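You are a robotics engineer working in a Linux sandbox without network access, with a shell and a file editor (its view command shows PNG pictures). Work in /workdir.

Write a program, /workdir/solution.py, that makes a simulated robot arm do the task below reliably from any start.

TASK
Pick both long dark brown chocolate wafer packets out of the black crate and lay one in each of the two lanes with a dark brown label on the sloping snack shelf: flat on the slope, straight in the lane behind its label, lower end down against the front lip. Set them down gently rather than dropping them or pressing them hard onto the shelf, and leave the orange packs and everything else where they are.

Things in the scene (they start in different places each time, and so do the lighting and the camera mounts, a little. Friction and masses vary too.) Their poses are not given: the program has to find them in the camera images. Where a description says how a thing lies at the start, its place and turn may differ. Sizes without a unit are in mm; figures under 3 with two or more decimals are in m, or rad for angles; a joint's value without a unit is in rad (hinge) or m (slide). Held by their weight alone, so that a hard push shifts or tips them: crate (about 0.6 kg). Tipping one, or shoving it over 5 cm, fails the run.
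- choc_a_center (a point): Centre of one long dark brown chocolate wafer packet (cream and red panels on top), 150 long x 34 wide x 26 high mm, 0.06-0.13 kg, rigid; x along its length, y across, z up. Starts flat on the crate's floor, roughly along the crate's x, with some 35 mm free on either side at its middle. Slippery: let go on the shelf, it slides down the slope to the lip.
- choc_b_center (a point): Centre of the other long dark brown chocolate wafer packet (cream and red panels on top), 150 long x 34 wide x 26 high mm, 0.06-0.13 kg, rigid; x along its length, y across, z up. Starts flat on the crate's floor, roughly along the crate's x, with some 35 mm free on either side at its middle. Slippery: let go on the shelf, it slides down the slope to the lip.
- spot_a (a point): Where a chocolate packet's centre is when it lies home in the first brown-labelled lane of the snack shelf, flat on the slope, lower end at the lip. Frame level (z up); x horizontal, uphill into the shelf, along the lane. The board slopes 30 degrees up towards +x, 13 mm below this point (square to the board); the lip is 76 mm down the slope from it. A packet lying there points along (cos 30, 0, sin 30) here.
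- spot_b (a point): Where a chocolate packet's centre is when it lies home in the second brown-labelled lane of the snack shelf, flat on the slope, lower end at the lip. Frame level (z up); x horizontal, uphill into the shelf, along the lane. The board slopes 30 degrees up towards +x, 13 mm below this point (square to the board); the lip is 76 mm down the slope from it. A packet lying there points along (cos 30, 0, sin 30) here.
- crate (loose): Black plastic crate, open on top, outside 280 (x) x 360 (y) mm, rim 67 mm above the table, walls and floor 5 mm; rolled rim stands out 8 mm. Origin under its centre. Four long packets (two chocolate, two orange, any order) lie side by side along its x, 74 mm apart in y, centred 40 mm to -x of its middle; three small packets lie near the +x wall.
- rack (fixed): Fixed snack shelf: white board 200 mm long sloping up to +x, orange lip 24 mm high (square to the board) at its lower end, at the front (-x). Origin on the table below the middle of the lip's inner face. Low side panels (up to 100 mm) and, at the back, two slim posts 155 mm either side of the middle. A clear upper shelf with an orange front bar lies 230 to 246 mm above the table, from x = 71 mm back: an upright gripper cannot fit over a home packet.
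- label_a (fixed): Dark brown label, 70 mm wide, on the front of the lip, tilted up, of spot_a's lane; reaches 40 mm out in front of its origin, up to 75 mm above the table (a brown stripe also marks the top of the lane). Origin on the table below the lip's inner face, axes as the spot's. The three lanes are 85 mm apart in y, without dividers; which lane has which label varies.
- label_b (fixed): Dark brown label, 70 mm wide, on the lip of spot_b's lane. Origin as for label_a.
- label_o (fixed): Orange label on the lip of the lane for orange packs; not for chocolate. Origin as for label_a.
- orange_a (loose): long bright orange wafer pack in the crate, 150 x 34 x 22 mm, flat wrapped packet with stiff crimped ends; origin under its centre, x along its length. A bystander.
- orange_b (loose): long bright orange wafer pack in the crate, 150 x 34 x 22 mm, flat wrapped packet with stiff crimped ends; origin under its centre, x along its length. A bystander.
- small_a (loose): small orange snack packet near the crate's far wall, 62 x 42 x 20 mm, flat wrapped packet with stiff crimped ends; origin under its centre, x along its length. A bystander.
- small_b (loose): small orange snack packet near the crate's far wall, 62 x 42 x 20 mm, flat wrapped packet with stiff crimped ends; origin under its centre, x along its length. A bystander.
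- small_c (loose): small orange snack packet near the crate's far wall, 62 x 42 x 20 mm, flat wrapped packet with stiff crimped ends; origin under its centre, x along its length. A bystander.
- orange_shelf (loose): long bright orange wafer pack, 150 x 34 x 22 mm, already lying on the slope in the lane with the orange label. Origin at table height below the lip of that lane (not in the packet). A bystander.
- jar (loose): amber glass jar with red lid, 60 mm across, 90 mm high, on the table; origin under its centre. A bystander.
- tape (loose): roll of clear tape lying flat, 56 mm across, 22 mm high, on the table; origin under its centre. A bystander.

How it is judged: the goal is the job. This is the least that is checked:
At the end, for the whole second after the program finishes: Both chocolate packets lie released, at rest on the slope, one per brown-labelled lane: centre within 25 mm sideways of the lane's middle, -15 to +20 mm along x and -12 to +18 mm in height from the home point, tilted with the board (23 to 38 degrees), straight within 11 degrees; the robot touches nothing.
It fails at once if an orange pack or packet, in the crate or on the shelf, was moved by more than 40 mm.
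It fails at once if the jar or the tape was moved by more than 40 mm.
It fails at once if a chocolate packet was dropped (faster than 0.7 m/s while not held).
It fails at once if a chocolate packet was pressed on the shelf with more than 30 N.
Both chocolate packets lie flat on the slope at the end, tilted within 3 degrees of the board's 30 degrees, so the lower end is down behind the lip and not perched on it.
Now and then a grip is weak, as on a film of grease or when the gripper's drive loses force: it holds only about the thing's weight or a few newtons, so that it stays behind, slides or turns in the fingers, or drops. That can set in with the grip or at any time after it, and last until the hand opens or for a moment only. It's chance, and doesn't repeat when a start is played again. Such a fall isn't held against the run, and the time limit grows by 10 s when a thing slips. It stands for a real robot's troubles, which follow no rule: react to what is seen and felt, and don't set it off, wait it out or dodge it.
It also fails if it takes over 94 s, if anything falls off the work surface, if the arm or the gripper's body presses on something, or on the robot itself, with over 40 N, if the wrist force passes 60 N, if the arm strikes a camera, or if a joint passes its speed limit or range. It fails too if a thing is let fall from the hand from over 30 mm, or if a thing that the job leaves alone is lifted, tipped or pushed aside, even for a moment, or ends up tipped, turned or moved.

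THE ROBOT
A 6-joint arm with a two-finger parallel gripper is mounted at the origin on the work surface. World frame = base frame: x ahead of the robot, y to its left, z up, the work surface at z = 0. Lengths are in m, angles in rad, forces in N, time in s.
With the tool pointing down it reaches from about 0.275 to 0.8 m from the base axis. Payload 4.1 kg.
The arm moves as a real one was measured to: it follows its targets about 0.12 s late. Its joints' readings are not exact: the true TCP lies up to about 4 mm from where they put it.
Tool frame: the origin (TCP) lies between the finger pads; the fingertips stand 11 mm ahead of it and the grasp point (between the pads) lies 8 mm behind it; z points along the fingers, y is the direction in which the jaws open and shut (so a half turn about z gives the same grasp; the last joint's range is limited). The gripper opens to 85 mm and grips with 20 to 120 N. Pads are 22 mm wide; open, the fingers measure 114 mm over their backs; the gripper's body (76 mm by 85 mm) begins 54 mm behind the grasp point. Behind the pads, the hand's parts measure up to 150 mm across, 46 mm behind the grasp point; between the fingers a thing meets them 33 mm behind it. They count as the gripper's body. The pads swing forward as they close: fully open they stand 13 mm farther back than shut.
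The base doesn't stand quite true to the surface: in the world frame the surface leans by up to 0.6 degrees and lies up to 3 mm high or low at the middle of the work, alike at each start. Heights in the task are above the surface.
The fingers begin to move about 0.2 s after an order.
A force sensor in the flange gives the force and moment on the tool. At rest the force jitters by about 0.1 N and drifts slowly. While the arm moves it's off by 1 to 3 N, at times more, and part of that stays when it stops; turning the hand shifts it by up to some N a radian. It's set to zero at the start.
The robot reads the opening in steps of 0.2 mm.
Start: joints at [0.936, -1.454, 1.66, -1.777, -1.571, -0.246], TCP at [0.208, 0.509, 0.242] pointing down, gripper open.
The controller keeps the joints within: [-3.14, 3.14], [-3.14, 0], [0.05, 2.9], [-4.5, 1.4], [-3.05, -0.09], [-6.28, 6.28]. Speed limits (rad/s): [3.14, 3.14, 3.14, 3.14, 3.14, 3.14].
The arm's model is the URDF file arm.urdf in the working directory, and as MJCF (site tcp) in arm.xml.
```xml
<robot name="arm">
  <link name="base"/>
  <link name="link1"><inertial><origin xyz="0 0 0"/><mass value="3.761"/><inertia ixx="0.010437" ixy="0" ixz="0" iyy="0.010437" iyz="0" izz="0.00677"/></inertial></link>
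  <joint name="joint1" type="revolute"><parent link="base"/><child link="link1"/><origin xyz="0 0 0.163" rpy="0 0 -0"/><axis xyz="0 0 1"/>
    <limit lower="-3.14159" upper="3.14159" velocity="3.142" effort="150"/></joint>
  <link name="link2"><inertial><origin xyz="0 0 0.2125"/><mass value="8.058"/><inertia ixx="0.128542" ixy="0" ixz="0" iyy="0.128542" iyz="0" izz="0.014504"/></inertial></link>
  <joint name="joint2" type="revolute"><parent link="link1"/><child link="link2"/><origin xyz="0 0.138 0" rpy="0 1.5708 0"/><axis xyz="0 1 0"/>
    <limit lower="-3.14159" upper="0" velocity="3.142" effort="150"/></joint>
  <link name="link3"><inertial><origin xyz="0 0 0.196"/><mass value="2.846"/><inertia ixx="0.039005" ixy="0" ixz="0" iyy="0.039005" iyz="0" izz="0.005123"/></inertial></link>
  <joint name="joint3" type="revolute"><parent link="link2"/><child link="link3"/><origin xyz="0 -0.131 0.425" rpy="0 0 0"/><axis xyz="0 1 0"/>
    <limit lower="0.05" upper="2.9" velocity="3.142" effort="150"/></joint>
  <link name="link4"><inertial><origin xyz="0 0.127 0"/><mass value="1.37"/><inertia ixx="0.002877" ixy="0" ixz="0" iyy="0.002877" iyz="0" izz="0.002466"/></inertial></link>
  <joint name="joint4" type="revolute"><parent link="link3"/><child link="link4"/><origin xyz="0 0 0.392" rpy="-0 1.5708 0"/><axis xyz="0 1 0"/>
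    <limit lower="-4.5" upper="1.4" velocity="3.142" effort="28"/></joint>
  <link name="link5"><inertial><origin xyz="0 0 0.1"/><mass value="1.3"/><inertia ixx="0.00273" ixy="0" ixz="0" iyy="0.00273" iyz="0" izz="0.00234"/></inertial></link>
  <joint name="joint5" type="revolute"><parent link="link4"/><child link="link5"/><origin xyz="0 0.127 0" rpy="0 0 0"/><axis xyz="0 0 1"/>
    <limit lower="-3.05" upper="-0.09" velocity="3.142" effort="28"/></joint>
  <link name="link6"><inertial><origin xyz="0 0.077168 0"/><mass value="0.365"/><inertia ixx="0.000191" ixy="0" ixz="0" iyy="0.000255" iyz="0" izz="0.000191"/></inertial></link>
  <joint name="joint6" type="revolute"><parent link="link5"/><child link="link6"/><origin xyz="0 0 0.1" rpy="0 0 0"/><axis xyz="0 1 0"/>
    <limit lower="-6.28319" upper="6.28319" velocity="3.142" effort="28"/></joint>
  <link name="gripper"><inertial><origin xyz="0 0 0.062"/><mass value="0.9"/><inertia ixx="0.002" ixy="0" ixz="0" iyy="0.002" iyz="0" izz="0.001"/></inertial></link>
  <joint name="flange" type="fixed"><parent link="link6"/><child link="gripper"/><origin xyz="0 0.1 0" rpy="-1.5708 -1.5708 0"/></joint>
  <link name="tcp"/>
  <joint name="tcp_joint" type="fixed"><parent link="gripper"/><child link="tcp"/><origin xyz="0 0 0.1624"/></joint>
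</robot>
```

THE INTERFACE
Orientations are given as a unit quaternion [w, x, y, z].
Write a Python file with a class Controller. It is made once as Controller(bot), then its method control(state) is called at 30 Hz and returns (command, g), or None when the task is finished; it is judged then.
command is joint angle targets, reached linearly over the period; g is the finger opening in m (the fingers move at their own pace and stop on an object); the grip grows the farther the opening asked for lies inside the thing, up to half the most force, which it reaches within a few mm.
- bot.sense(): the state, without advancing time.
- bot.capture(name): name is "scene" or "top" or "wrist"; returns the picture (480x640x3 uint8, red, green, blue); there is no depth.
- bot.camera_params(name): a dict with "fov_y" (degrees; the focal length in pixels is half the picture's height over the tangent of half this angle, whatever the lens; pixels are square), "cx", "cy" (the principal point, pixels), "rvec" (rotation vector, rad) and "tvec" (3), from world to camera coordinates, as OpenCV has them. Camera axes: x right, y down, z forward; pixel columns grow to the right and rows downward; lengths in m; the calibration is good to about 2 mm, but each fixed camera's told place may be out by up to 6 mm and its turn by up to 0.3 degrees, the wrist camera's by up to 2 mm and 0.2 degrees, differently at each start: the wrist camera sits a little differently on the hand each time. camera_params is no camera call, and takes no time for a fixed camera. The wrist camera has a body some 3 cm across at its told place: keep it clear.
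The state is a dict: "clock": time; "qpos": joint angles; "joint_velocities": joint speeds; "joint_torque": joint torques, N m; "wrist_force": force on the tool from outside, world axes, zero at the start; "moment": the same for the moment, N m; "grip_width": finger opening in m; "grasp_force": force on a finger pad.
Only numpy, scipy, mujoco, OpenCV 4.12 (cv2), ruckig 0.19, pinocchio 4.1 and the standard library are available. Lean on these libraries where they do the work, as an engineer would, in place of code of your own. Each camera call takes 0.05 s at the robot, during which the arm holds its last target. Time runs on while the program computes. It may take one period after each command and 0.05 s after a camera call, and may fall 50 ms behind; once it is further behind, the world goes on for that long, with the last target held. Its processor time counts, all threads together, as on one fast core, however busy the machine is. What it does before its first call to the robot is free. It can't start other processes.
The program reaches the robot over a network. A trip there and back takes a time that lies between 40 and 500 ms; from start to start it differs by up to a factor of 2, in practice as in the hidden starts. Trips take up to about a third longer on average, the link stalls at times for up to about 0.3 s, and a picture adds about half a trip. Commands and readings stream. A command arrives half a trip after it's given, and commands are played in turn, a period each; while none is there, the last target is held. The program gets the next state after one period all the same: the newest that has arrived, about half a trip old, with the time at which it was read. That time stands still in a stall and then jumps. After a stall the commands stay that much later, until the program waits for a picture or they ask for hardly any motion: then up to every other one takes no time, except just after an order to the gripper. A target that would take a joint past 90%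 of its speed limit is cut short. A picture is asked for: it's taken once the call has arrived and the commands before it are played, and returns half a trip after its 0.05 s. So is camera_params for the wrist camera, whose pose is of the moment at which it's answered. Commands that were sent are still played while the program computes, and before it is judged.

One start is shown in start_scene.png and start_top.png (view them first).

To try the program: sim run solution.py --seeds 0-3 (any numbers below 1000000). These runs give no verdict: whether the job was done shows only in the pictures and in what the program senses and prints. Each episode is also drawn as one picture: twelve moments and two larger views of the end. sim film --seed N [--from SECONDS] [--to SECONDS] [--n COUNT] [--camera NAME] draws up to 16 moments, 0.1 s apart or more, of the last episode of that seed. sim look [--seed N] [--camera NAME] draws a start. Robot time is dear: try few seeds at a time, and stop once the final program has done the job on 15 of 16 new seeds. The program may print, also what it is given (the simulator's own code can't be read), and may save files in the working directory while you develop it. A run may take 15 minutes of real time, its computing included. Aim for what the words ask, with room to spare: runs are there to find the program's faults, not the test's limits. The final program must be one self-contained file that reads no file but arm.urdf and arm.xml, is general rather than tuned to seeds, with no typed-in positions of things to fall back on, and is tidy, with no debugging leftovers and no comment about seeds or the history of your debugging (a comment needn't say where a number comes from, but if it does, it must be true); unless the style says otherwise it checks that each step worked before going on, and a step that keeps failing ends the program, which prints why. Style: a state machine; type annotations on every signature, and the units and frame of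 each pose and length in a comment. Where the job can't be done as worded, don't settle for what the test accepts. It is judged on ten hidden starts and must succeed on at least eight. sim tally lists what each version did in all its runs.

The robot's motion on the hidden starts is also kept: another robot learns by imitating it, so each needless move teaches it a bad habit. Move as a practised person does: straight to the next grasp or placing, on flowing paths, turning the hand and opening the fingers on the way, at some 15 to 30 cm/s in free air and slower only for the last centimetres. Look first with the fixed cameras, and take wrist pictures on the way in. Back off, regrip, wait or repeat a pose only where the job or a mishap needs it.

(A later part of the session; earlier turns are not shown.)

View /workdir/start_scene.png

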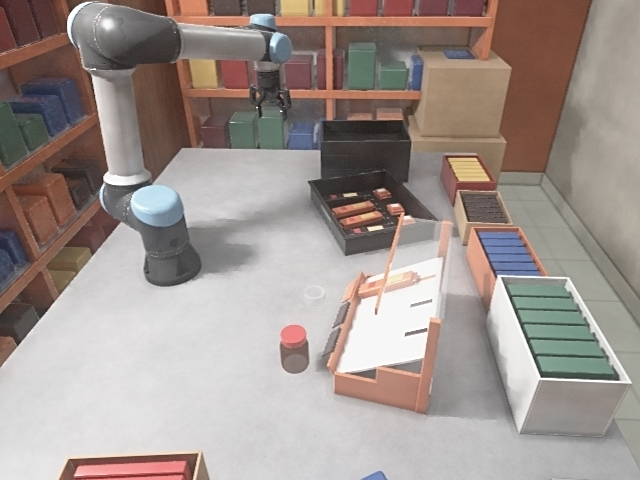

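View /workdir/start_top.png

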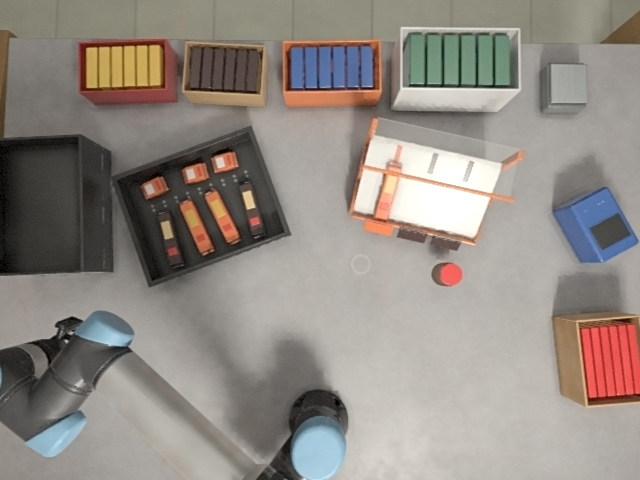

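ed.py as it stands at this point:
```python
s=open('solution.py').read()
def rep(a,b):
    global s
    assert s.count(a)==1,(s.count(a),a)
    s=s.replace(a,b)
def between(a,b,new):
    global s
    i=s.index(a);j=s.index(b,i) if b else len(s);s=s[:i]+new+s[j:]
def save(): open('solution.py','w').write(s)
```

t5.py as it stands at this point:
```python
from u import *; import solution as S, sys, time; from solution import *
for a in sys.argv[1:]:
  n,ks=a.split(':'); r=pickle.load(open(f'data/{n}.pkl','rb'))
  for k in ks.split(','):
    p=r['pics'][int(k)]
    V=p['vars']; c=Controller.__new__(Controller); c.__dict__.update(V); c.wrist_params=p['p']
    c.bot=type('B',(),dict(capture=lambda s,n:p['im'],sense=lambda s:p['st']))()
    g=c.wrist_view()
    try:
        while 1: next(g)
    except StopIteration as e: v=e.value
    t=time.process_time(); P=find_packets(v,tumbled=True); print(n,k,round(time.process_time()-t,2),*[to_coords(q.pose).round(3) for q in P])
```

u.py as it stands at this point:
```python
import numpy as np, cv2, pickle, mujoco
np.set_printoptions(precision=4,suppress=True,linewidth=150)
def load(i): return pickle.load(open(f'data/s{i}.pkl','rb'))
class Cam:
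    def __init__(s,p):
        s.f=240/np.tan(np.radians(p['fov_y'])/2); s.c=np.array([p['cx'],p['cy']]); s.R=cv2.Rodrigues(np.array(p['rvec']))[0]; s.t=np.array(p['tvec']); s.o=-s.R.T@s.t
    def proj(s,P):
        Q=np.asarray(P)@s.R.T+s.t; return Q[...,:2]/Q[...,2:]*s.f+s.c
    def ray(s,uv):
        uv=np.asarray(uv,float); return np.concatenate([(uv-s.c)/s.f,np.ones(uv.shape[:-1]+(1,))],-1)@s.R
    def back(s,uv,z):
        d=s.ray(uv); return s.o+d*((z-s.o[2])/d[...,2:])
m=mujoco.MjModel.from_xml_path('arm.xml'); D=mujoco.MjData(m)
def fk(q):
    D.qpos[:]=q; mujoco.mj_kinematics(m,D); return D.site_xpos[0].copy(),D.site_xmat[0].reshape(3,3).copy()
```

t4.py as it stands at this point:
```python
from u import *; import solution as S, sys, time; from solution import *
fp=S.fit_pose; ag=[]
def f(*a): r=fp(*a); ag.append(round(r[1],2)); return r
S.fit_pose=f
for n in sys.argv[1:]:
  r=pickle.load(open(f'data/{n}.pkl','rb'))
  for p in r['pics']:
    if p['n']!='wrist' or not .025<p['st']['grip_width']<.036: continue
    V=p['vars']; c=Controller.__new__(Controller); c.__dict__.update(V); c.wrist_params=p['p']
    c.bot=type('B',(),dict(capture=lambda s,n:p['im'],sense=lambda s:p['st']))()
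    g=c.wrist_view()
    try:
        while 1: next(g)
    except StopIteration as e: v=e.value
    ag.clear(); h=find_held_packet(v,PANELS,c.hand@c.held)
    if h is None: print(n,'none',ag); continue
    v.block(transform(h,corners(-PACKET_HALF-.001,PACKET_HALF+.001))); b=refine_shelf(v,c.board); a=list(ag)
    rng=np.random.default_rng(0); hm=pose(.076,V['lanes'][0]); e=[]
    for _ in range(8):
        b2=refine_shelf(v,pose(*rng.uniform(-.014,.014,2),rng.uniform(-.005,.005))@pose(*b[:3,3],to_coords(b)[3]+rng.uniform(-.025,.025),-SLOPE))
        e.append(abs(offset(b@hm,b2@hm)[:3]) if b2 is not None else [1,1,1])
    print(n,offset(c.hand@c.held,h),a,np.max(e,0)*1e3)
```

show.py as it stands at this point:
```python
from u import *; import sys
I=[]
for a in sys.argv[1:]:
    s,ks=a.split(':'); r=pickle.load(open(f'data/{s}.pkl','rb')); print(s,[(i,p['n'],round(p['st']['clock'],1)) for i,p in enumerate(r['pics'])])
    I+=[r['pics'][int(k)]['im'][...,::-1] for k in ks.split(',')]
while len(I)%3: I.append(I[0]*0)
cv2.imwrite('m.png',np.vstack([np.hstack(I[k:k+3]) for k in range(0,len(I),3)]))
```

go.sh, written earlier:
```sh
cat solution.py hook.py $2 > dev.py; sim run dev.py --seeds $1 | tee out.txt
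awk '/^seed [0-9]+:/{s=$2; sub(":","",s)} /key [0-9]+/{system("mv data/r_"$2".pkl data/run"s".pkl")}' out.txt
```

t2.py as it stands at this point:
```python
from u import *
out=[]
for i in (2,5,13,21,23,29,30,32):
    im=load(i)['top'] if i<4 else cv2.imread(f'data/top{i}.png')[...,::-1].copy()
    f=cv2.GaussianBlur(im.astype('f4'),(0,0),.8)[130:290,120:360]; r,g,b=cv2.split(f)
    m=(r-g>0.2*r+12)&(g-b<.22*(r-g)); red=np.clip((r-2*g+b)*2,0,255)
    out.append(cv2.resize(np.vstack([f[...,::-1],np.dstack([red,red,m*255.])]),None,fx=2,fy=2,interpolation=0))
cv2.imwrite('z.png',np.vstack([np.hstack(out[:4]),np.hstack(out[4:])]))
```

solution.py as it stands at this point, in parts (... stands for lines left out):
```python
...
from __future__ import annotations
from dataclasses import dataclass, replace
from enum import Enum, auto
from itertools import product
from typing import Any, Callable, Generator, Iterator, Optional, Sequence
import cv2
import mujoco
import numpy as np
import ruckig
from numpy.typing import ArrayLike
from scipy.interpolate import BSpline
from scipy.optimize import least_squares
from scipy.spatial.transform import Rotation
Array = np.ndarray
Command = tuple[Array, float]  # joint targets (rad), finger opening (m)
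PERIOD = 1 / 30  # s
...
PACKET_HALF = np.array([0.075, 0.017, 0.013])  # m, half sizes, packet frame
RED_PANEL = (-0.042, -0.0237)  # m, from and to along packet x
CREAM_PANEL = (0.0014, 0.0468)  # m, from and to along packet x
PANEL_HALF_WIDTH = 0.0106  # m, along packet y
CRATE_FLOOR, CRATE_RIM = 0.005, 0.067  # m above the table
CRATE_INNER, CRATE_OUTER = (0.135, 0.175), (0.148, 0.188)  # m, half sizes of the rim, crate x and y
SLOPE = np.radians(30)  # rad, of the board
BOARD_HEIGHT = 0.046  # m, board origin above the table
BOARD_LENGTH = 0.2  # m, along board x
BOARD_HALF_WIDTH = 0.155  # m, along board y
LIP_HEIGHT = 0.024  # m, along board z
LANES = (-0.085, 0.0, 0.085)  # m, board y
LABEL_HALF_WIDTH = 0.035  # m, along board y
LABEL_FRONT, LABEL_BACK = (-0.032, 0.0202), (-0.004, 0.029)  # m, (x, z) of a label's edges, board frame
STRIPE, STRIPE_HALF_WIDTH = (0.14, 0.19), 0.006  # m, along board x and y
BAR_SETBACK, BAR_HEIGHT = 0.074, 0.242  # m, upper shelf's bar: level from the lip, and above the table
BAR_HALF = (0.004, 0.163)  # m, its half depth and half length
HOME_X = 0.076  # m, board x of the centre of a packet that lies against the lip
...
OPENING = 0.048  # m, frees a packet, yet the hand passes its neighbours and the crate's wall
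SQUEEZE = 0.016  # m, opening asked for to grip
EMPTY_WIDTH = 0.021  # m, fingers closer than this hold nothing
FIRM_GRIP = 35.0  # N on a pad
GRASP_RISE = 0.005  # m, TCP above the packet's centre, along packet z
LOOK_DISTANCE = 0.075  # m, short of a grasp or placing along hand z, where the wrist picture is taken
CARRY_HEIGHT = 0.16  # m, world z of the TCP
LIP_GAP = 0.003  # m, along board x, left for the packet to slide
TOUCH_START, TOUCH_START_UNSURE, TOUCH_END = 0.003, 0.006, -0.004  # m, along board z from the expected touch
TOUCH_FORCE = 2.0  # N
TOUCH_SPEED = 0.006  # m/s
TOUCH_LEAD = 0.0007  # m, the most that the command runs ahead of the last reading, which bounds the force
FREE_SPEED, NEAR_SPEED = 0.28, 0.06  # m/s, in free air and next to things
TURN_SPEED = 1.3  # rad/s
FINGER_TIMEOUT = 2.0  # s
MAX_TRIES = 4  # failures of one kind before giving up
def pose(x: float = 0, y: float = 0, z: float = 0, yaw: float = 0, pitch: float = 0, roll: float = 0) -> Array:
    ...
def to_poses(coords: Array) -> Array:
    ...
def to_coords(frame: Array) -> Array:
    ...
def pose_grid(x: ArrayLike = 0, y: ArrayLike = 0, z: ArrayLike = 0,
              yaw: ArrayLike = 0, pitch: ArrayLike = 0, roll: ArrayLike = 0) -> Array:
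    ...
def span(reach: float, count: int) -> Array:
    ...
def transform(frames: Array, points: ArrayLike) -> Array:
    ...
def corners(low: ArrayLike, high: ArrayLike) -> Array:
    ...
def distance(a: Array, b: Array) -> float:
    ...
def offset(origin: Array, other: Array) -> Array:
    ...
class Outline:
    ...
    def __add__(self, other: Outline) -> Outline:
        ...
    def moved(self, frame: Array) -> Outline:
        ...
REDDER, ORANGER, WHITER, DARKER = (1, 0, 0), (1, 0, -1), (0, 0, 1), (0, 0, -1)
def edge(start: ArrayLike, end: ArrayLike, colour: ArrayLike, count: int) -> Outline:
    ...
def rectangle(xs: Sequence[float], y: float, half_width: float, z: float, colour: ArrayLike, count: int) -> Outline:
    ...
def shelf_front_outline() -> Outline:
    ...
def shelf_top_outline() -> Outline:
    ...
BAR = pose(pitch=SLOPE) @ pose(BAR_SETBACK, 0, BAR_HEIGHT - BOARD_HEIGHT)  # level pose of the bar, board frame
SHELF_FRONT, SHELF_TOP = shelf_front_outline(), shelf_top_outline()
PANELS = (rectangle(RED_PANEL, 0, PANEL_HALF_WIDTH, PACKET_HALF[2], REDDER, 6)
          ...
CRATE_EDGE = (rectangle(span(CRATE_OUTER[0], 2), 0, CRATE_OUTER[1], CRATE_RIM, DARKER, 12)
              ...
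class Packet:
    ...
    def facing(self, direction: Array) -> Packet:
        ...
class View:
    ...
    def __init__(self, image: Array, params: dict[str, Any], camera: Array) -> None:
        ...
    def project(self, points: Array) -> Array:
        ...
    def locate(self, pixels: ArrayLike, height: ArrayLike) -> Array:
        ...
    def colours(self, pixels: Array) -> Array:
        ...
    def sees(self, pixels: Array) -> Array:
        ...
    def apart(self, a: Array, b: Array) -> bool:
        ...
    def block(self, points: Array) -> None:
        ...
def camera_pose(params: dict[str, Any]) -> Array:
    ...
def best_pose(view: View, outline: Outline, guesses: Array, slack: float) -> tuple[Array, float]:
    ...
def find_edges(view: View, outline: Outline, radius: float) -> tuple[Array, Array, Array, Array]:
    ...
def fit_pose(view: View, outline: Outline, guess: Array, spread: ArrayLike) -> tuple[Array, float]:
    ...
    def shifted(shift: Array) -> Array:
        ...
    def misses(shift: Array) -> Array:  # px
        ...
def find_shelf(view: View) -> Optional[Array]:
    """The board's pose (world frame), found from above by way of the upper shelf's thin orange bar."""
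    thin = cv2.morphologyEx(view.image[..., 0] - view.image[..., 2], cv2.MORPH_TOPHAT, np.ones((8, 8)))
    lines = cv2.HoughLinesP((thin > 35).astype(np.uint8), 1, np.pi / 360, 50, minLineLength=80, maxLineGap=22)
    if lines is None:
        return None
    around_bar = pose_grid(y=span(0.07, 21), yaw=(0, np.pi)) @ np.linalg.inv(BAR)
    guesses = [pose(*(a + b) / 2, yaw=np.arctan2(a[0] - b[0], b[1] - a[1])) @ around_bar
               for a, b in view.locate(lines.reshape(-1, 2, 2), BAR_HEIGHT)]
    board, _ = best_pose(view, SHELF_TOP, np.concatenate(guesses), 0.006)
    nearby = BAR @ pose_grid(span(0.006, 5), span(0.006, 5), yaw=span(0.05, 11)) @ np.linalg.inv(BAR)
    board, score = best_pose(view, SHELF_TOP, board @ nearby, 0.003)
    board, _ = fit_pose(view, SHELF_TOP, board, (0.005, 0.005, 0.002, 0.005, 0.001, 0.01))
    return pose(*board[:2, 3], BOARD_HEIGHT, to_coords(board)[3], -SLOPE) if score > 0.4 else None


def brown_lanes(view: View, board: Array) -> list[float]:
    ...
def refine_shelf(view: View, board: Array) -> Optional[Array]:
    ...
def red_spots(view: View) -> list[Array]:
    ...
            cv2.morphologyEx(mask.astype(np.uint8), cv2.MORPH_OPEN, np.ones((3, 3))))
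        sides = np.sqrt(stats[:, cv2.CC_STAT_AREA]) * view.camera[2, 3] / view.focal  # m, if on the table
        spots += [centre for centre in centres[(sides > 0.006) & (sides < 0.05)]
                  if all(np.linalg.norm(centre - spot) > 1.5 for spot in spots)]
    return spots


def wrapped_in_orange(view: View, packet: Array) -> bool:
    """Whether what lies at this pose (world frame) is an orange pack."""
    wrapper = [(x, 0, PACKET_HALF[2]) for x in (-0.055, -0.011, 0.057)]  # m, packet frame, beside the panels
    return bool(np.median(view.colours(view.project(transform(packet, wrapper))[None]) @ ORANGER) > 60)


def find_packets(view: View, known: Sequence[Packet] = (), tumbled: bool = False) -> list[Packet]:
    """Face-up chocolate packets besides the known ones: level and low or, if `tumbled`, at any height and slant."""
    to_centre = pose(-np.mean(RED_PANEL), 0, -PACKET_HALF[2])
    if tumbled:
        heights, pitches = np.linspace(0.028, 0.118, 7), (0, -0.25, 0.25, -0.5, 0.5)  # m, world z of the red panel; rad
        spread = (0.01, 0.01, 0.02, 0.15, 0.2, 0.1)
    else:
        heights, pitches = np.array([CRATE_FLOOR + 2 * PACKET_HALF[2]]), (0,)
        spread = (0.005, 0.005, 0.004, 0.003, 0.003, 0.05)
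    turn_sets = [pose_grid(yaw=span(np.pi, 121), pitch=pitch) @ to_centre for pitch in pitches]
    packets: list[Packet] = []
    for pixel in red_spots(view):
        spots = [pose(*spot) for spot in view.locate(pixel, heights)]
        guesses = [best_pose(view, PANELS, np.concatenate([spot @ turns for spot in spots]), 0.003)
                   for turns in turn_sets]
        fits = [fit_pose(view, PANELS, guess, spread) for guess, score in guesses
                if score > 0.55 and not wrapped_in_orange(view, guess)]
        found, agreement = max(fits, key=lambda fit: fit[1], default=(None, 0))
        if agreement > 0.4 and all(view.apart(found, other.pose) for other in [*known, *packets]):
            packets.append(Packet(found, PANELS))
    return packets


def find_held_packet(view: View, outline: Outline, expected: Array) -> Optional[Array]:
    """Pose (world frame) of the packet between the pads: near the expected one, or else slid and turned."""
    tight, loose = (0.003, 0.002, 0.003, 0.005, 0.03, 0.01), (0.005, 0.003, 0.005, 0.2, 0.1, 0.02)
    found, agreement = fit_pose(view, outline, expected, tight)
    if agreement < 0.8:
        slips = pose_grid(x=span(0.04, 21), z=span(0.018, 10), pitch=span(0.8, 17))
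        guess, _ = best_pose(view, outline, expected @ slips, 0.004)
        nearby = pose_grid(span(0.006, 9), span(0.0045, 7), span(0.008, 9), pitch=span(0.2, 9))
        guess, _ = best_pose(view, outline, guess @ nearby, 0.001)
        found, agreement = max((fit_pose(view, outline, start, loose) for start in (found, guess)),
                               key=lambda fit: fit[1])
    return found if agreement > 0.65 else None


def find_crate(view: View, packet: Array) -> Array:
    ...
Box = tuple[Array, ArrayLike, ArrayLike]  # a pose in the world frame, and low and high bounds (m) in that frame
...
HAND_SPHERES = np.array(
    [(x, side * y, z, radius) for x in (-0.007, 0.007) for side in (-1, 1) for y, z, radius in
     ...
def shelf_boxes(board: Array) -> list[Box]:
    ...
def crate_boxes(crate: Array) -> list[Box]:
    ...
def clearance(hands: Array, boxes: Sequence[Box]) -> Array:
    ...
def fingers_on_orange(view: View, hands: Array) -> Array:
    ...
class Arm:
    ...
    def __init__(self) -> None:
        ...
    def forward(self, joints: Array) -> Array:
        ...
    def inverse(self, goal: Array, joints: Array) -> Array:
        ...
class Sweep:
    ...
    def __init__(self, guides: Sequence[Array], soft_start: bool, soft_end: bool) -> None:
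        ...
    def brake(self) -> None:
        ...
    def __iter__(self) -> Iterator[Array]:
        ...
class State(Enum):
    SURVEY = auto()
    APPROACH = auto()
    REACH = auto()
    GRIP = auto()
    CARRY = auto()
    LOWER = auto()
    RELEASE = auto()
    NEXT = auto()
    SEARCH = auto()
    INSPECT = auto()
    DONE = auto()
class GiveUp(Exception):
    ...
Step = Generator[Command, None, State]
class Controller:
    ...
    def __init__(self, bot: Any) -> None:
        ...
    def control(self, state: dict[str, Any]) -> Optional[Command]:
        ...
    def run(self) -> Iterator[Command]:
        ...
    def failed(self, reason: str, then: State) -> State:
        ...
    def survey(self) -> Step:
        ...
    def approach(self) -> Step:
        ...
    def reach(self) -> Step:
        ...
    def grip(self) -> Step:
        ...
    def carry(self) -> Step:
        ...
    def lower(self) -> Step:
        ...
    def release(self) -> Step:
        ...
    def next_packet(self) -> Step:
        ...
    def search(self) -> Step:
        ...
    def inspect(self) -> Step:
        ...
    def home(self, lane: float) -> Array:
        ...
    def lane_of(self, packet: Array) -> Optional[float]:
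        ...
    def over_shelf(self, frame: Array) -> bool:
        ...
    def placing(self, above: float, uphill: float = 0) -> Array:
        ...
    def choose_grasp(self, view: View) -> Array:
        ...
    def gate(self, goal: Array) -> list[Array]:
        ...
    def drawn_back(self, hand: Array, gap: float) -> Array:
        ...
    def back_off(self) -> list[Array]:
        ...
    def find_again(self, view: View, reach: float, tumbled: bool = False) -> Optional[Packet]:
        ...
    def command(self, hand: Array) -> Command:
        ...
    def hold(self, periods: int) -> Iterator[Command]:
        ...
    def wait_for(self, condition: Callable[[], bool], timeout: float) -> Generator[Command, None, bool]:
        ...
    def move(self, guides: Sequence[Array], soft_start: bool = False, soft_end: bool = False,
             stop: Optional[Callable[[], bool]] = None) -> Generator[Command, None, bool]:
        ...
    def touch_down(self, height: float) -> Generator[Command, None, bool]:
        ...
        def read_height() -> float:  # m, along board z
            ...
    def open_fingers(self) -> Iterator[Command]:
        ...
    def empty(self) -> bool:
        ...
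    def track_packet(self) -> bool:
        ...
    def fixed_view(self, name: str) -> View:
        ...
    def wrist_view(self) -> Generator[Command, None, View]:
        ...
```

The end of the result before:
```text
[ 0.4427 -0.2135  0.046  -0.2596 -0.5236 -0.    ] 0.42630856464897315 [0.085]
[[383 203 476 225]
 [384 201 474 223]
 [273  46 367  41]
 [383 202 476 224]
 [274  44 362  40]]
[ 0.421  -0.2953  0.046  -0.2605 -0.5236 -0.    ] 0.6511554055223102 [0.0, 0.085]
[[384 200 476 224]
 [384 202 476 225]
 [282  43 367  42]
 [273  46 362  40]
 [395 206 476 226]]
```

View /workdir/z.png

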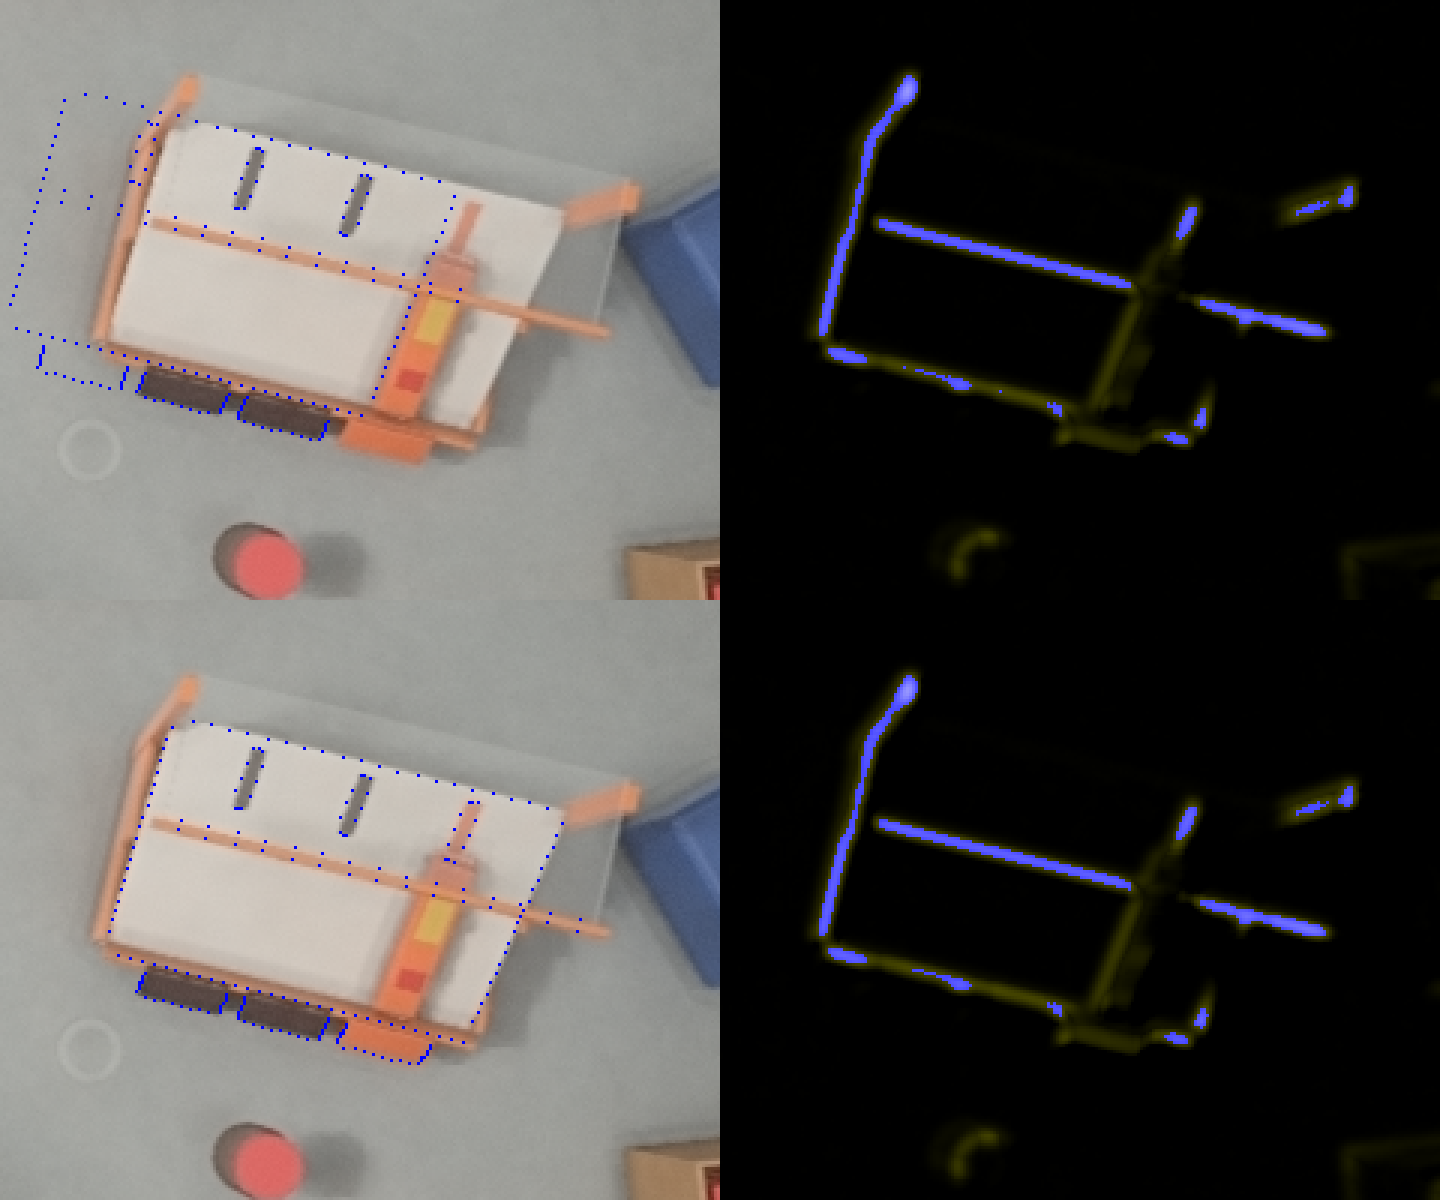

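```bash
cd /workdir; python - <<'E'
from ed import *
rep("(thin > 35).astype(np.uint8), 1, np.pi / 360, 50, minLineLength=80, maxLineGap=22)","(thin > 28).astype(np.uint8), 1, np.pi / 360, 45, minLineLength=60, maxLineGap=40)")
rep("y=span(0.07, 21)","y=span(0.11, 29)")
rep("""    nearby = BAR @ pose_grid(span(0.006, 5), span(0.006, 5), yaw=span(0.05, 11)) @ np.linalg.inv(BAR)
""","""    sideways = np.add.outer(LANES, span(0.007, 5))  # m; a guess that is one lane out also fits fairly well
    nearby = BAR @ pose_grid(span(0.007, 5), sideways, yaw=span(0.05, 9)) @ np.linalg.inv(BAR)
""")
between("    packets: list[Packet] = []\n    for pixel","def find_held_packet",'''    fits = []
    for pixel in red_spots(view):
        spots = [pose(*spot) for spot in view.locate(pixel, heights)]
        for turns in turn_sets:
            guess, score = best_pose(view, PANELS, np.concatenate([spot @ turns for spot in spots]), 0.003)
            if score > 0.55 and not wrapped_in_orange(view, guess):
                fits.append(fit_pose(view, PANELS, guess, spread))
    packets: list[Packet] = []
    for found, agreement in sorted(fits, key=lambda fit: -fit[1]):
        if agreement > needed and all(view.apart(found, other.pose) for other in [*known, *packets]):
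            packets.append(Packet(found, PANELS))
    return packets


''')
rep("spread = (0.01, 0.01, 0.02, 0.15, 0.2, 0.1)","spread, needed = (0.01, 0.01, 0.02, 0.15, 0.2, 0.1), 0.72")
rep("spread = (0.005, 0.005, 0.004, 0.003, 0.003, 0.05)","spread, needed = (0.005, 0.005, 0.004, 0.003, 0.003, 0.05), 0.4")
rep("= 0.003, 0.006,","= 0.0024, 0.005,")
save()
E
OMP_NUM_THREADS=1 python t5.py dropB1:2,3,10,13,15 dropB3:2,3,7,9
for s in $(seq 34 133); do f=$(sim look --seed $s --camera top | cut -d' ' -f2); mv $f data/top$s.png; done
cat > t6.py <<'E'
from u import *; from solution import *
import time
cv2.setNumThreads(1)
P=[load(i)['top_p'] for i in range(4)]; o=[];sc=[];ps=[];T=0
for i in range(4,134):
    im=cv2.imread(f'data/top{i}.png')[...,::-1].copy(); R=[]
    for p in P[:2]:
        v=View(im,p,camera_pose(p)); t=time.process_time(); b=find_shelf(v); T=max(T,time.process_time()-t); K=find_packets(v)
        R.append((None if b is None else brown_lanes(v,b),len(K)))
    ps.append((round(min([best_pose(v,PANELS,k.pose[None],.003)[1] for k in K]+[1]),2),i))
    if b is not None: sc.append((round(best_pose(v,SHELF_TOP,b@pose_grid(span(.006,5),span(.006,5),span(.006,5)),.003)[1],2),i))
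    if R[0]!=R[1] or R[0][1]!=2 or not R[0][0] or len(R[0][0])!=2: print(i,R); o.append(im[...,::-1])
print(sorted(sc)[:8],sorted(ps)[:8],T)
o+=[cv2.imread(f'data/top{i}.png') for _,i in sorted(sc)[:3]+sorted(ps)[:3]]
cv2.imwrite('z.png',np.vstack([np.hstack(o[:3]),np.hstack(o[3:6])]))
E
OMP_NUM_THREADS=1 python t6.py
```

View /workdir/z.png

```text
dropB1 2 0.45 [ 0.503  0.319  0.022  0.357 -0.008 -0.003] [ 0.533  0.16   0.021  0.155 -0.01   0.006] [ 0.489  0.212  0.091  0.141 -0.115  0.012]
dropB1 3 0.4 [0.5   0.323 0.021 0.359 0.004 0.004] [ 0.53   0.163  0.02   0.159 -0.002 -0.022]
dropB1 10 0.08 [ 0.558 -0.21   0.097 -0.208 -0.519  0.013]
dropB1 13 0.07 [ 0.374 -0.003  0.014 -0.154  0.004  0.003]
dropB1 15 0.12 [ 0.592 -0.044  0.1   -0.206 -0.532  0.032]
dropB3 2 0.29 [ 0.422 -0.069  0.011 -0.194 -0.029 -0.002]
dropB3 3 0.14 [ 0.417 -0.068  0.014 -0.19   0.006  0.01 ]
dropB3 7 0.17
dropB3 9 0.12 [ 0.585  0.126  0.019  0.018 -0.008  0.012]
65 [([0.0, 0.085], 2), (None, 2)]
69 [(None, 2), (None, 2)]
82 [([-0.085, 0.0], 2), (None, 2)]
84 [(None, 2), (None, 2)]
110 [([-0.085, 0.085], 2), (None, 2)]
[(0.41, 28), (0.44, 53), (0.44, 68), (0.44, 79), (0.45, 38), (0.45, 124), (0.46, 25), (0.46, 63)] [(0.73, 13), (0.81, 71), (0.85, 32), (0.87, 132), (0.89, 114), (0.91, 30), (0.92, 96), (0.92, 130)] 0.07972717200000012
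```

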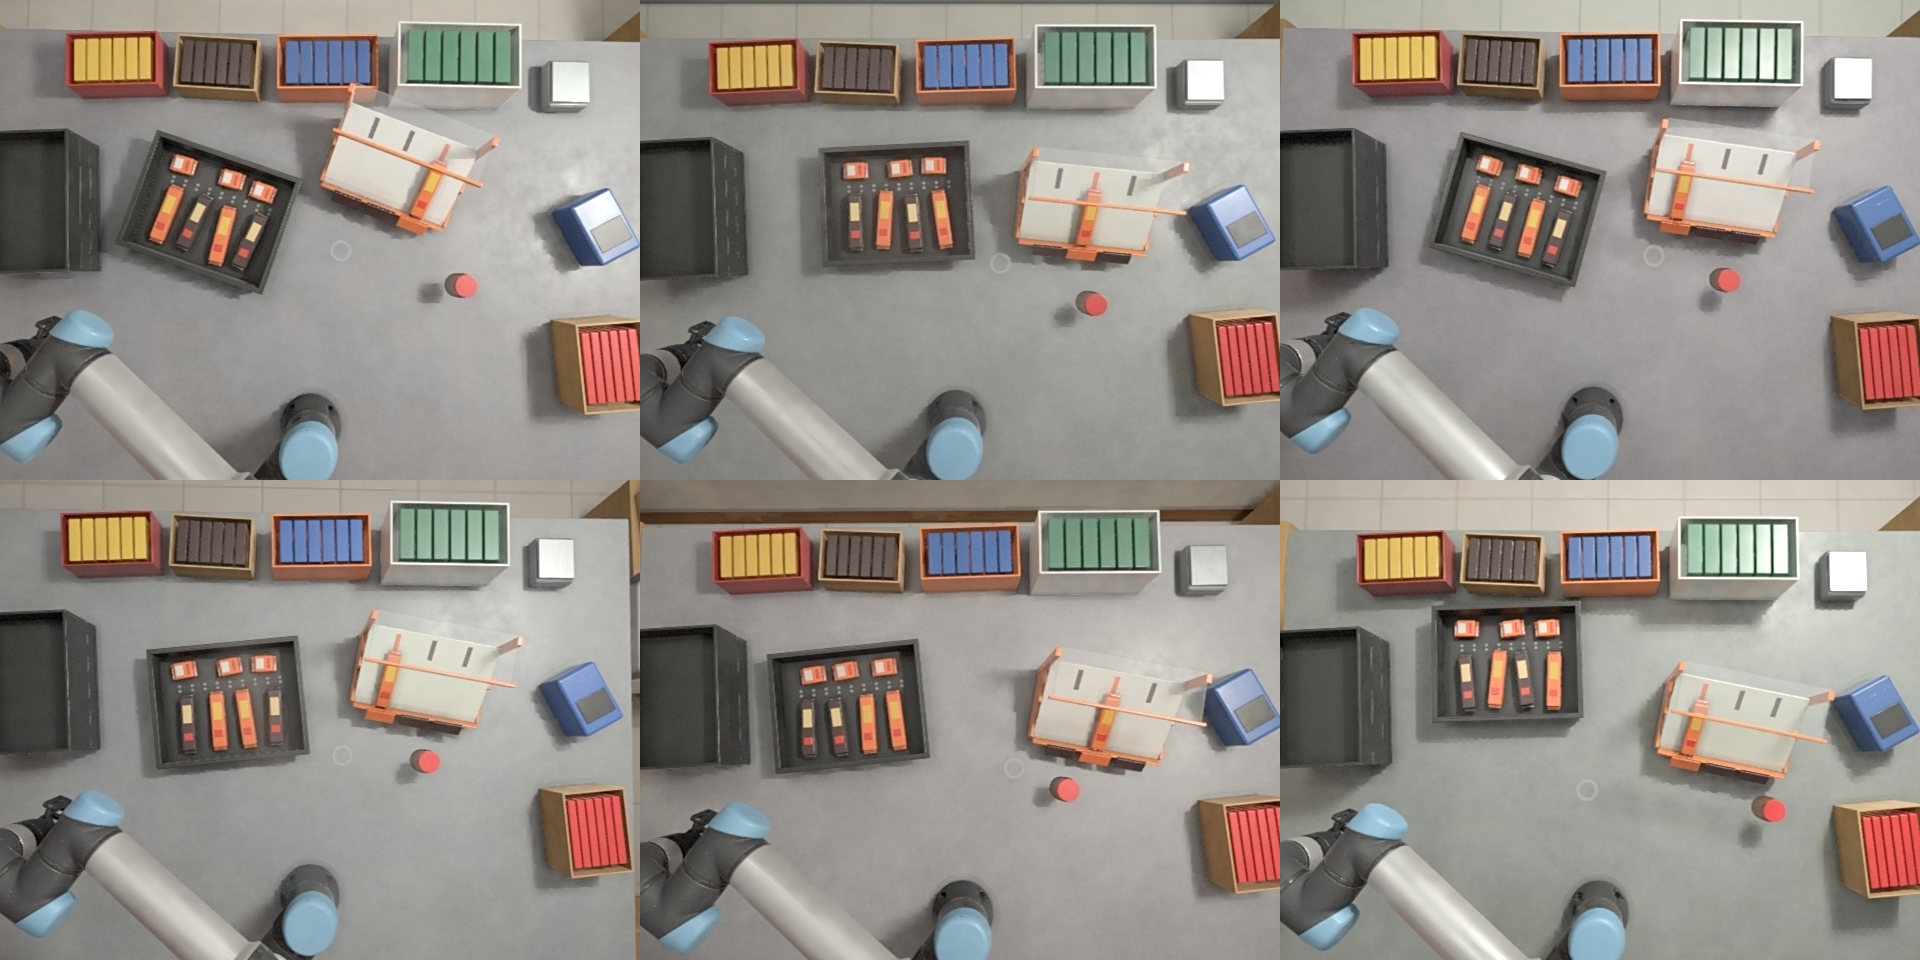

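```bash
cd /workdir; python - <<'E'
from ed import *
rep("if score > 0.4 else None","if score > 0.25 else None")
rep("""        if agreement > needed and all(view.apart(found, other.pose) for other in [*known, *packets]):
""","""        if (agreement > needed and looks_like_chocolate(view, found)
                and all(view.apart(found, other.pose) for other in [*known, *packets])):
""")
rep("guess, score = best_pose(view, PANELS, np","guess, _ = best_pose(view, PANELS, np")
rep("if score > 0.55 and not wrapped_in_orange(view, guess):","if looks_like_chocolate(view, guess):")
between("def wrapped_in_orange","def find_packets",'''def looks_like_chocolate(view: View, packet: Array) -> bool:
    """Whether a packet at this pose (world frame) shows bright panels on a wrapper that is not orange."""
    wrapper = [(x, 0, PACKET_HALF[2]) for x in (-0.055, -0.011, 0.057)]  # m, packet frame, beside the panels
    orange = np.median(view.colours(view.project(transform(packet, wrapper))[None]) @ ORANGER)
    return bool(orange < 60) and best_pose(view, PANELS, packet[None], 0.003)[1] > 0.55


''')
save()
E
OMP_NUM_THREADS=1 python t5.py dropB1:2,3 dropB3:2,3; OMP_NUM_THREADS=1 python t6.py
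python - <<'E'
from u import *; from solution import *
p=load(1)['top_p'];o=[];M=[]
for i in range(4,134):
    im=cv2.imread(f'data/top{i}.png'); v=View(im[...,::-1].copy(),p,camera_pose(p)); b=find_shelf(v)
    G=pose_grid(span(.006,5),span(.006,5),span(.006,5)); s=[best_pose(v,SHELF_TOP,b@pose(y=y)@G,.003)[1] for y in LANES]; M.append((round(s[1]-max(s[0],s[2]),2),i))
    if i in(65,69,82,84,110,28):
        for q in v.project(transform(b,SHELF_TOP.points)): im[int(q[1]+.5),int(q[0]+.5)]=(255,0,0)
        o.append(cv2.resize(im[80:320,300:600],None,fx=2,fy=2,interpolation=0))
print(sorted(M)[:6]); cv2.imwrite('z.png',np.vstack([np.hstack(o[:3]),np.hstack(o[3:6])]))
E
sh go.sh 69; sh go.sh 110; OMP_NUM_THREADS=1 python t4.py run69 run110; python show.py run69:1,2,3 run110:2,5,6
```

View /workdir/z.png

View /workdir/m.png

```text
dropB1 2 0.45 [ 0.503  0.319  0.022  0.357 -0.008 -0.003] [ 0.533  0.16   0.021  0.155 -0.01   0.006] [ 0.489  0.212  0.091  0.141 -0.115  0.012]
dropB1 3 0.38 [0.5   0.323 0.021 0.359 0.004 0.004] [ 0.53   0.163  0.02   0.159 -0.002 -0.022]
dropB3 2 0.28 [ 0.422 -0.069  0.011 -0.194 -0.029 -0.002]
dropB3 3 0.13 [ 0.417 -0.068  0.014 -0.19   0.006  0.01 ]
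[(0.39, 69), (0.4, 82), (0.41, 28), (0.41, 65), (0.41, 84), (0.41, 110), (0.44, 53), (0.44, 68)] [(0.73, 13), (0.81, 71), (0.85, 32), (0.87, 132), (0.89, 114), (0.91, 30), (0.92, 96), (0.92, 130)] 0.07146604199999906
[(0.08, 22), (0.09, 68), (0.1, 29), (0.1, 65), (0.1, 79), (0.11, 28)]
seed 69: ran (22.12 s, 0.23 s of it while the program computed)
  peaks (forces smoothed over 0.04 s; joint_speed as a share of its limit): {'wrist_N': 12.09, 'joint_speed': 0.57}
  printed:
    key 31787
     touch True start 0.0024 at 2.2 mm 0.5 s
     home [-1.2  0.7  2.  -0.2 -0.9  0. ]
     touch True start 0.0024 at 1.2 mm 0.8 s
     home [-1.   0.6  0.9 -0.1 -0.8  0. ]
    Both packets lie home.
seed 69 drawn, picture: /workdir/pics/film_24_69.png
1 run
seed 110: ran (25.48 s, 0.17 s of it while the program computed)
  peaks (forces smoothed over 0.04 s; joint_speed as a share of its limit): {'wrist_N': 13.59, 'joint_speed': 0.51}
  printed:
    key 124854
     touch True start 0.0024 at 0.8 mm 1.0 s
     home [-1.   0.4  0.4 -0.1 -0.2  0. ]
     touch True start 0.0024 at 0.5 mm 1.2 s
     home [-1.4  0.3  1.5 -0.2 -0.5  0. ]
    Both packets lie home.
seed 110 drawn, picture: /workdir/pics/film_25_110.png
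1 run
run69 [-0.      0.0007  0.0002 -0.0024 -0.0142  0.0001] [1.0, 0.64, 0.68] [1000. 1000. 1000.]
run69 [ 0.0004  0.0007 -0.0002 -0.0021 -0.017  -0.    ] [1.0, 0.73, 0.73] [8.4697 0.6828 1.5622]
run110 [ 0.0002  0.0004  0.0011  0.0003 -0.0342  0.    ] [1.0, 0.7, 0.69] [4.5996 0.1384 0.8143]
run110 [ 0.      0.0004  0.0008 -0.     -0.0171  0.0001] [1.0, 0.76, 0.76] [ 4.9692  2.5221 10.8791]
run69 [(0, 'top', 0.4), (1, 'wrist', 2.9), (2, 'wrist', 8.0), (3, 'wrist', 10.2), (4, 'wrist', 13.3), (5, 'wrist', 17.2), (6, 'wrist', 19.8)]
run110 [(0, 'top', 0.4), (1, 'wrist', 2.9), (2, 'wrist', 8.6), (3, 'wrist', 11.5), (4, 'wrist', 15.4), (5, 'wrist', 20.1), (6, 'wrist', 23.1)]
```

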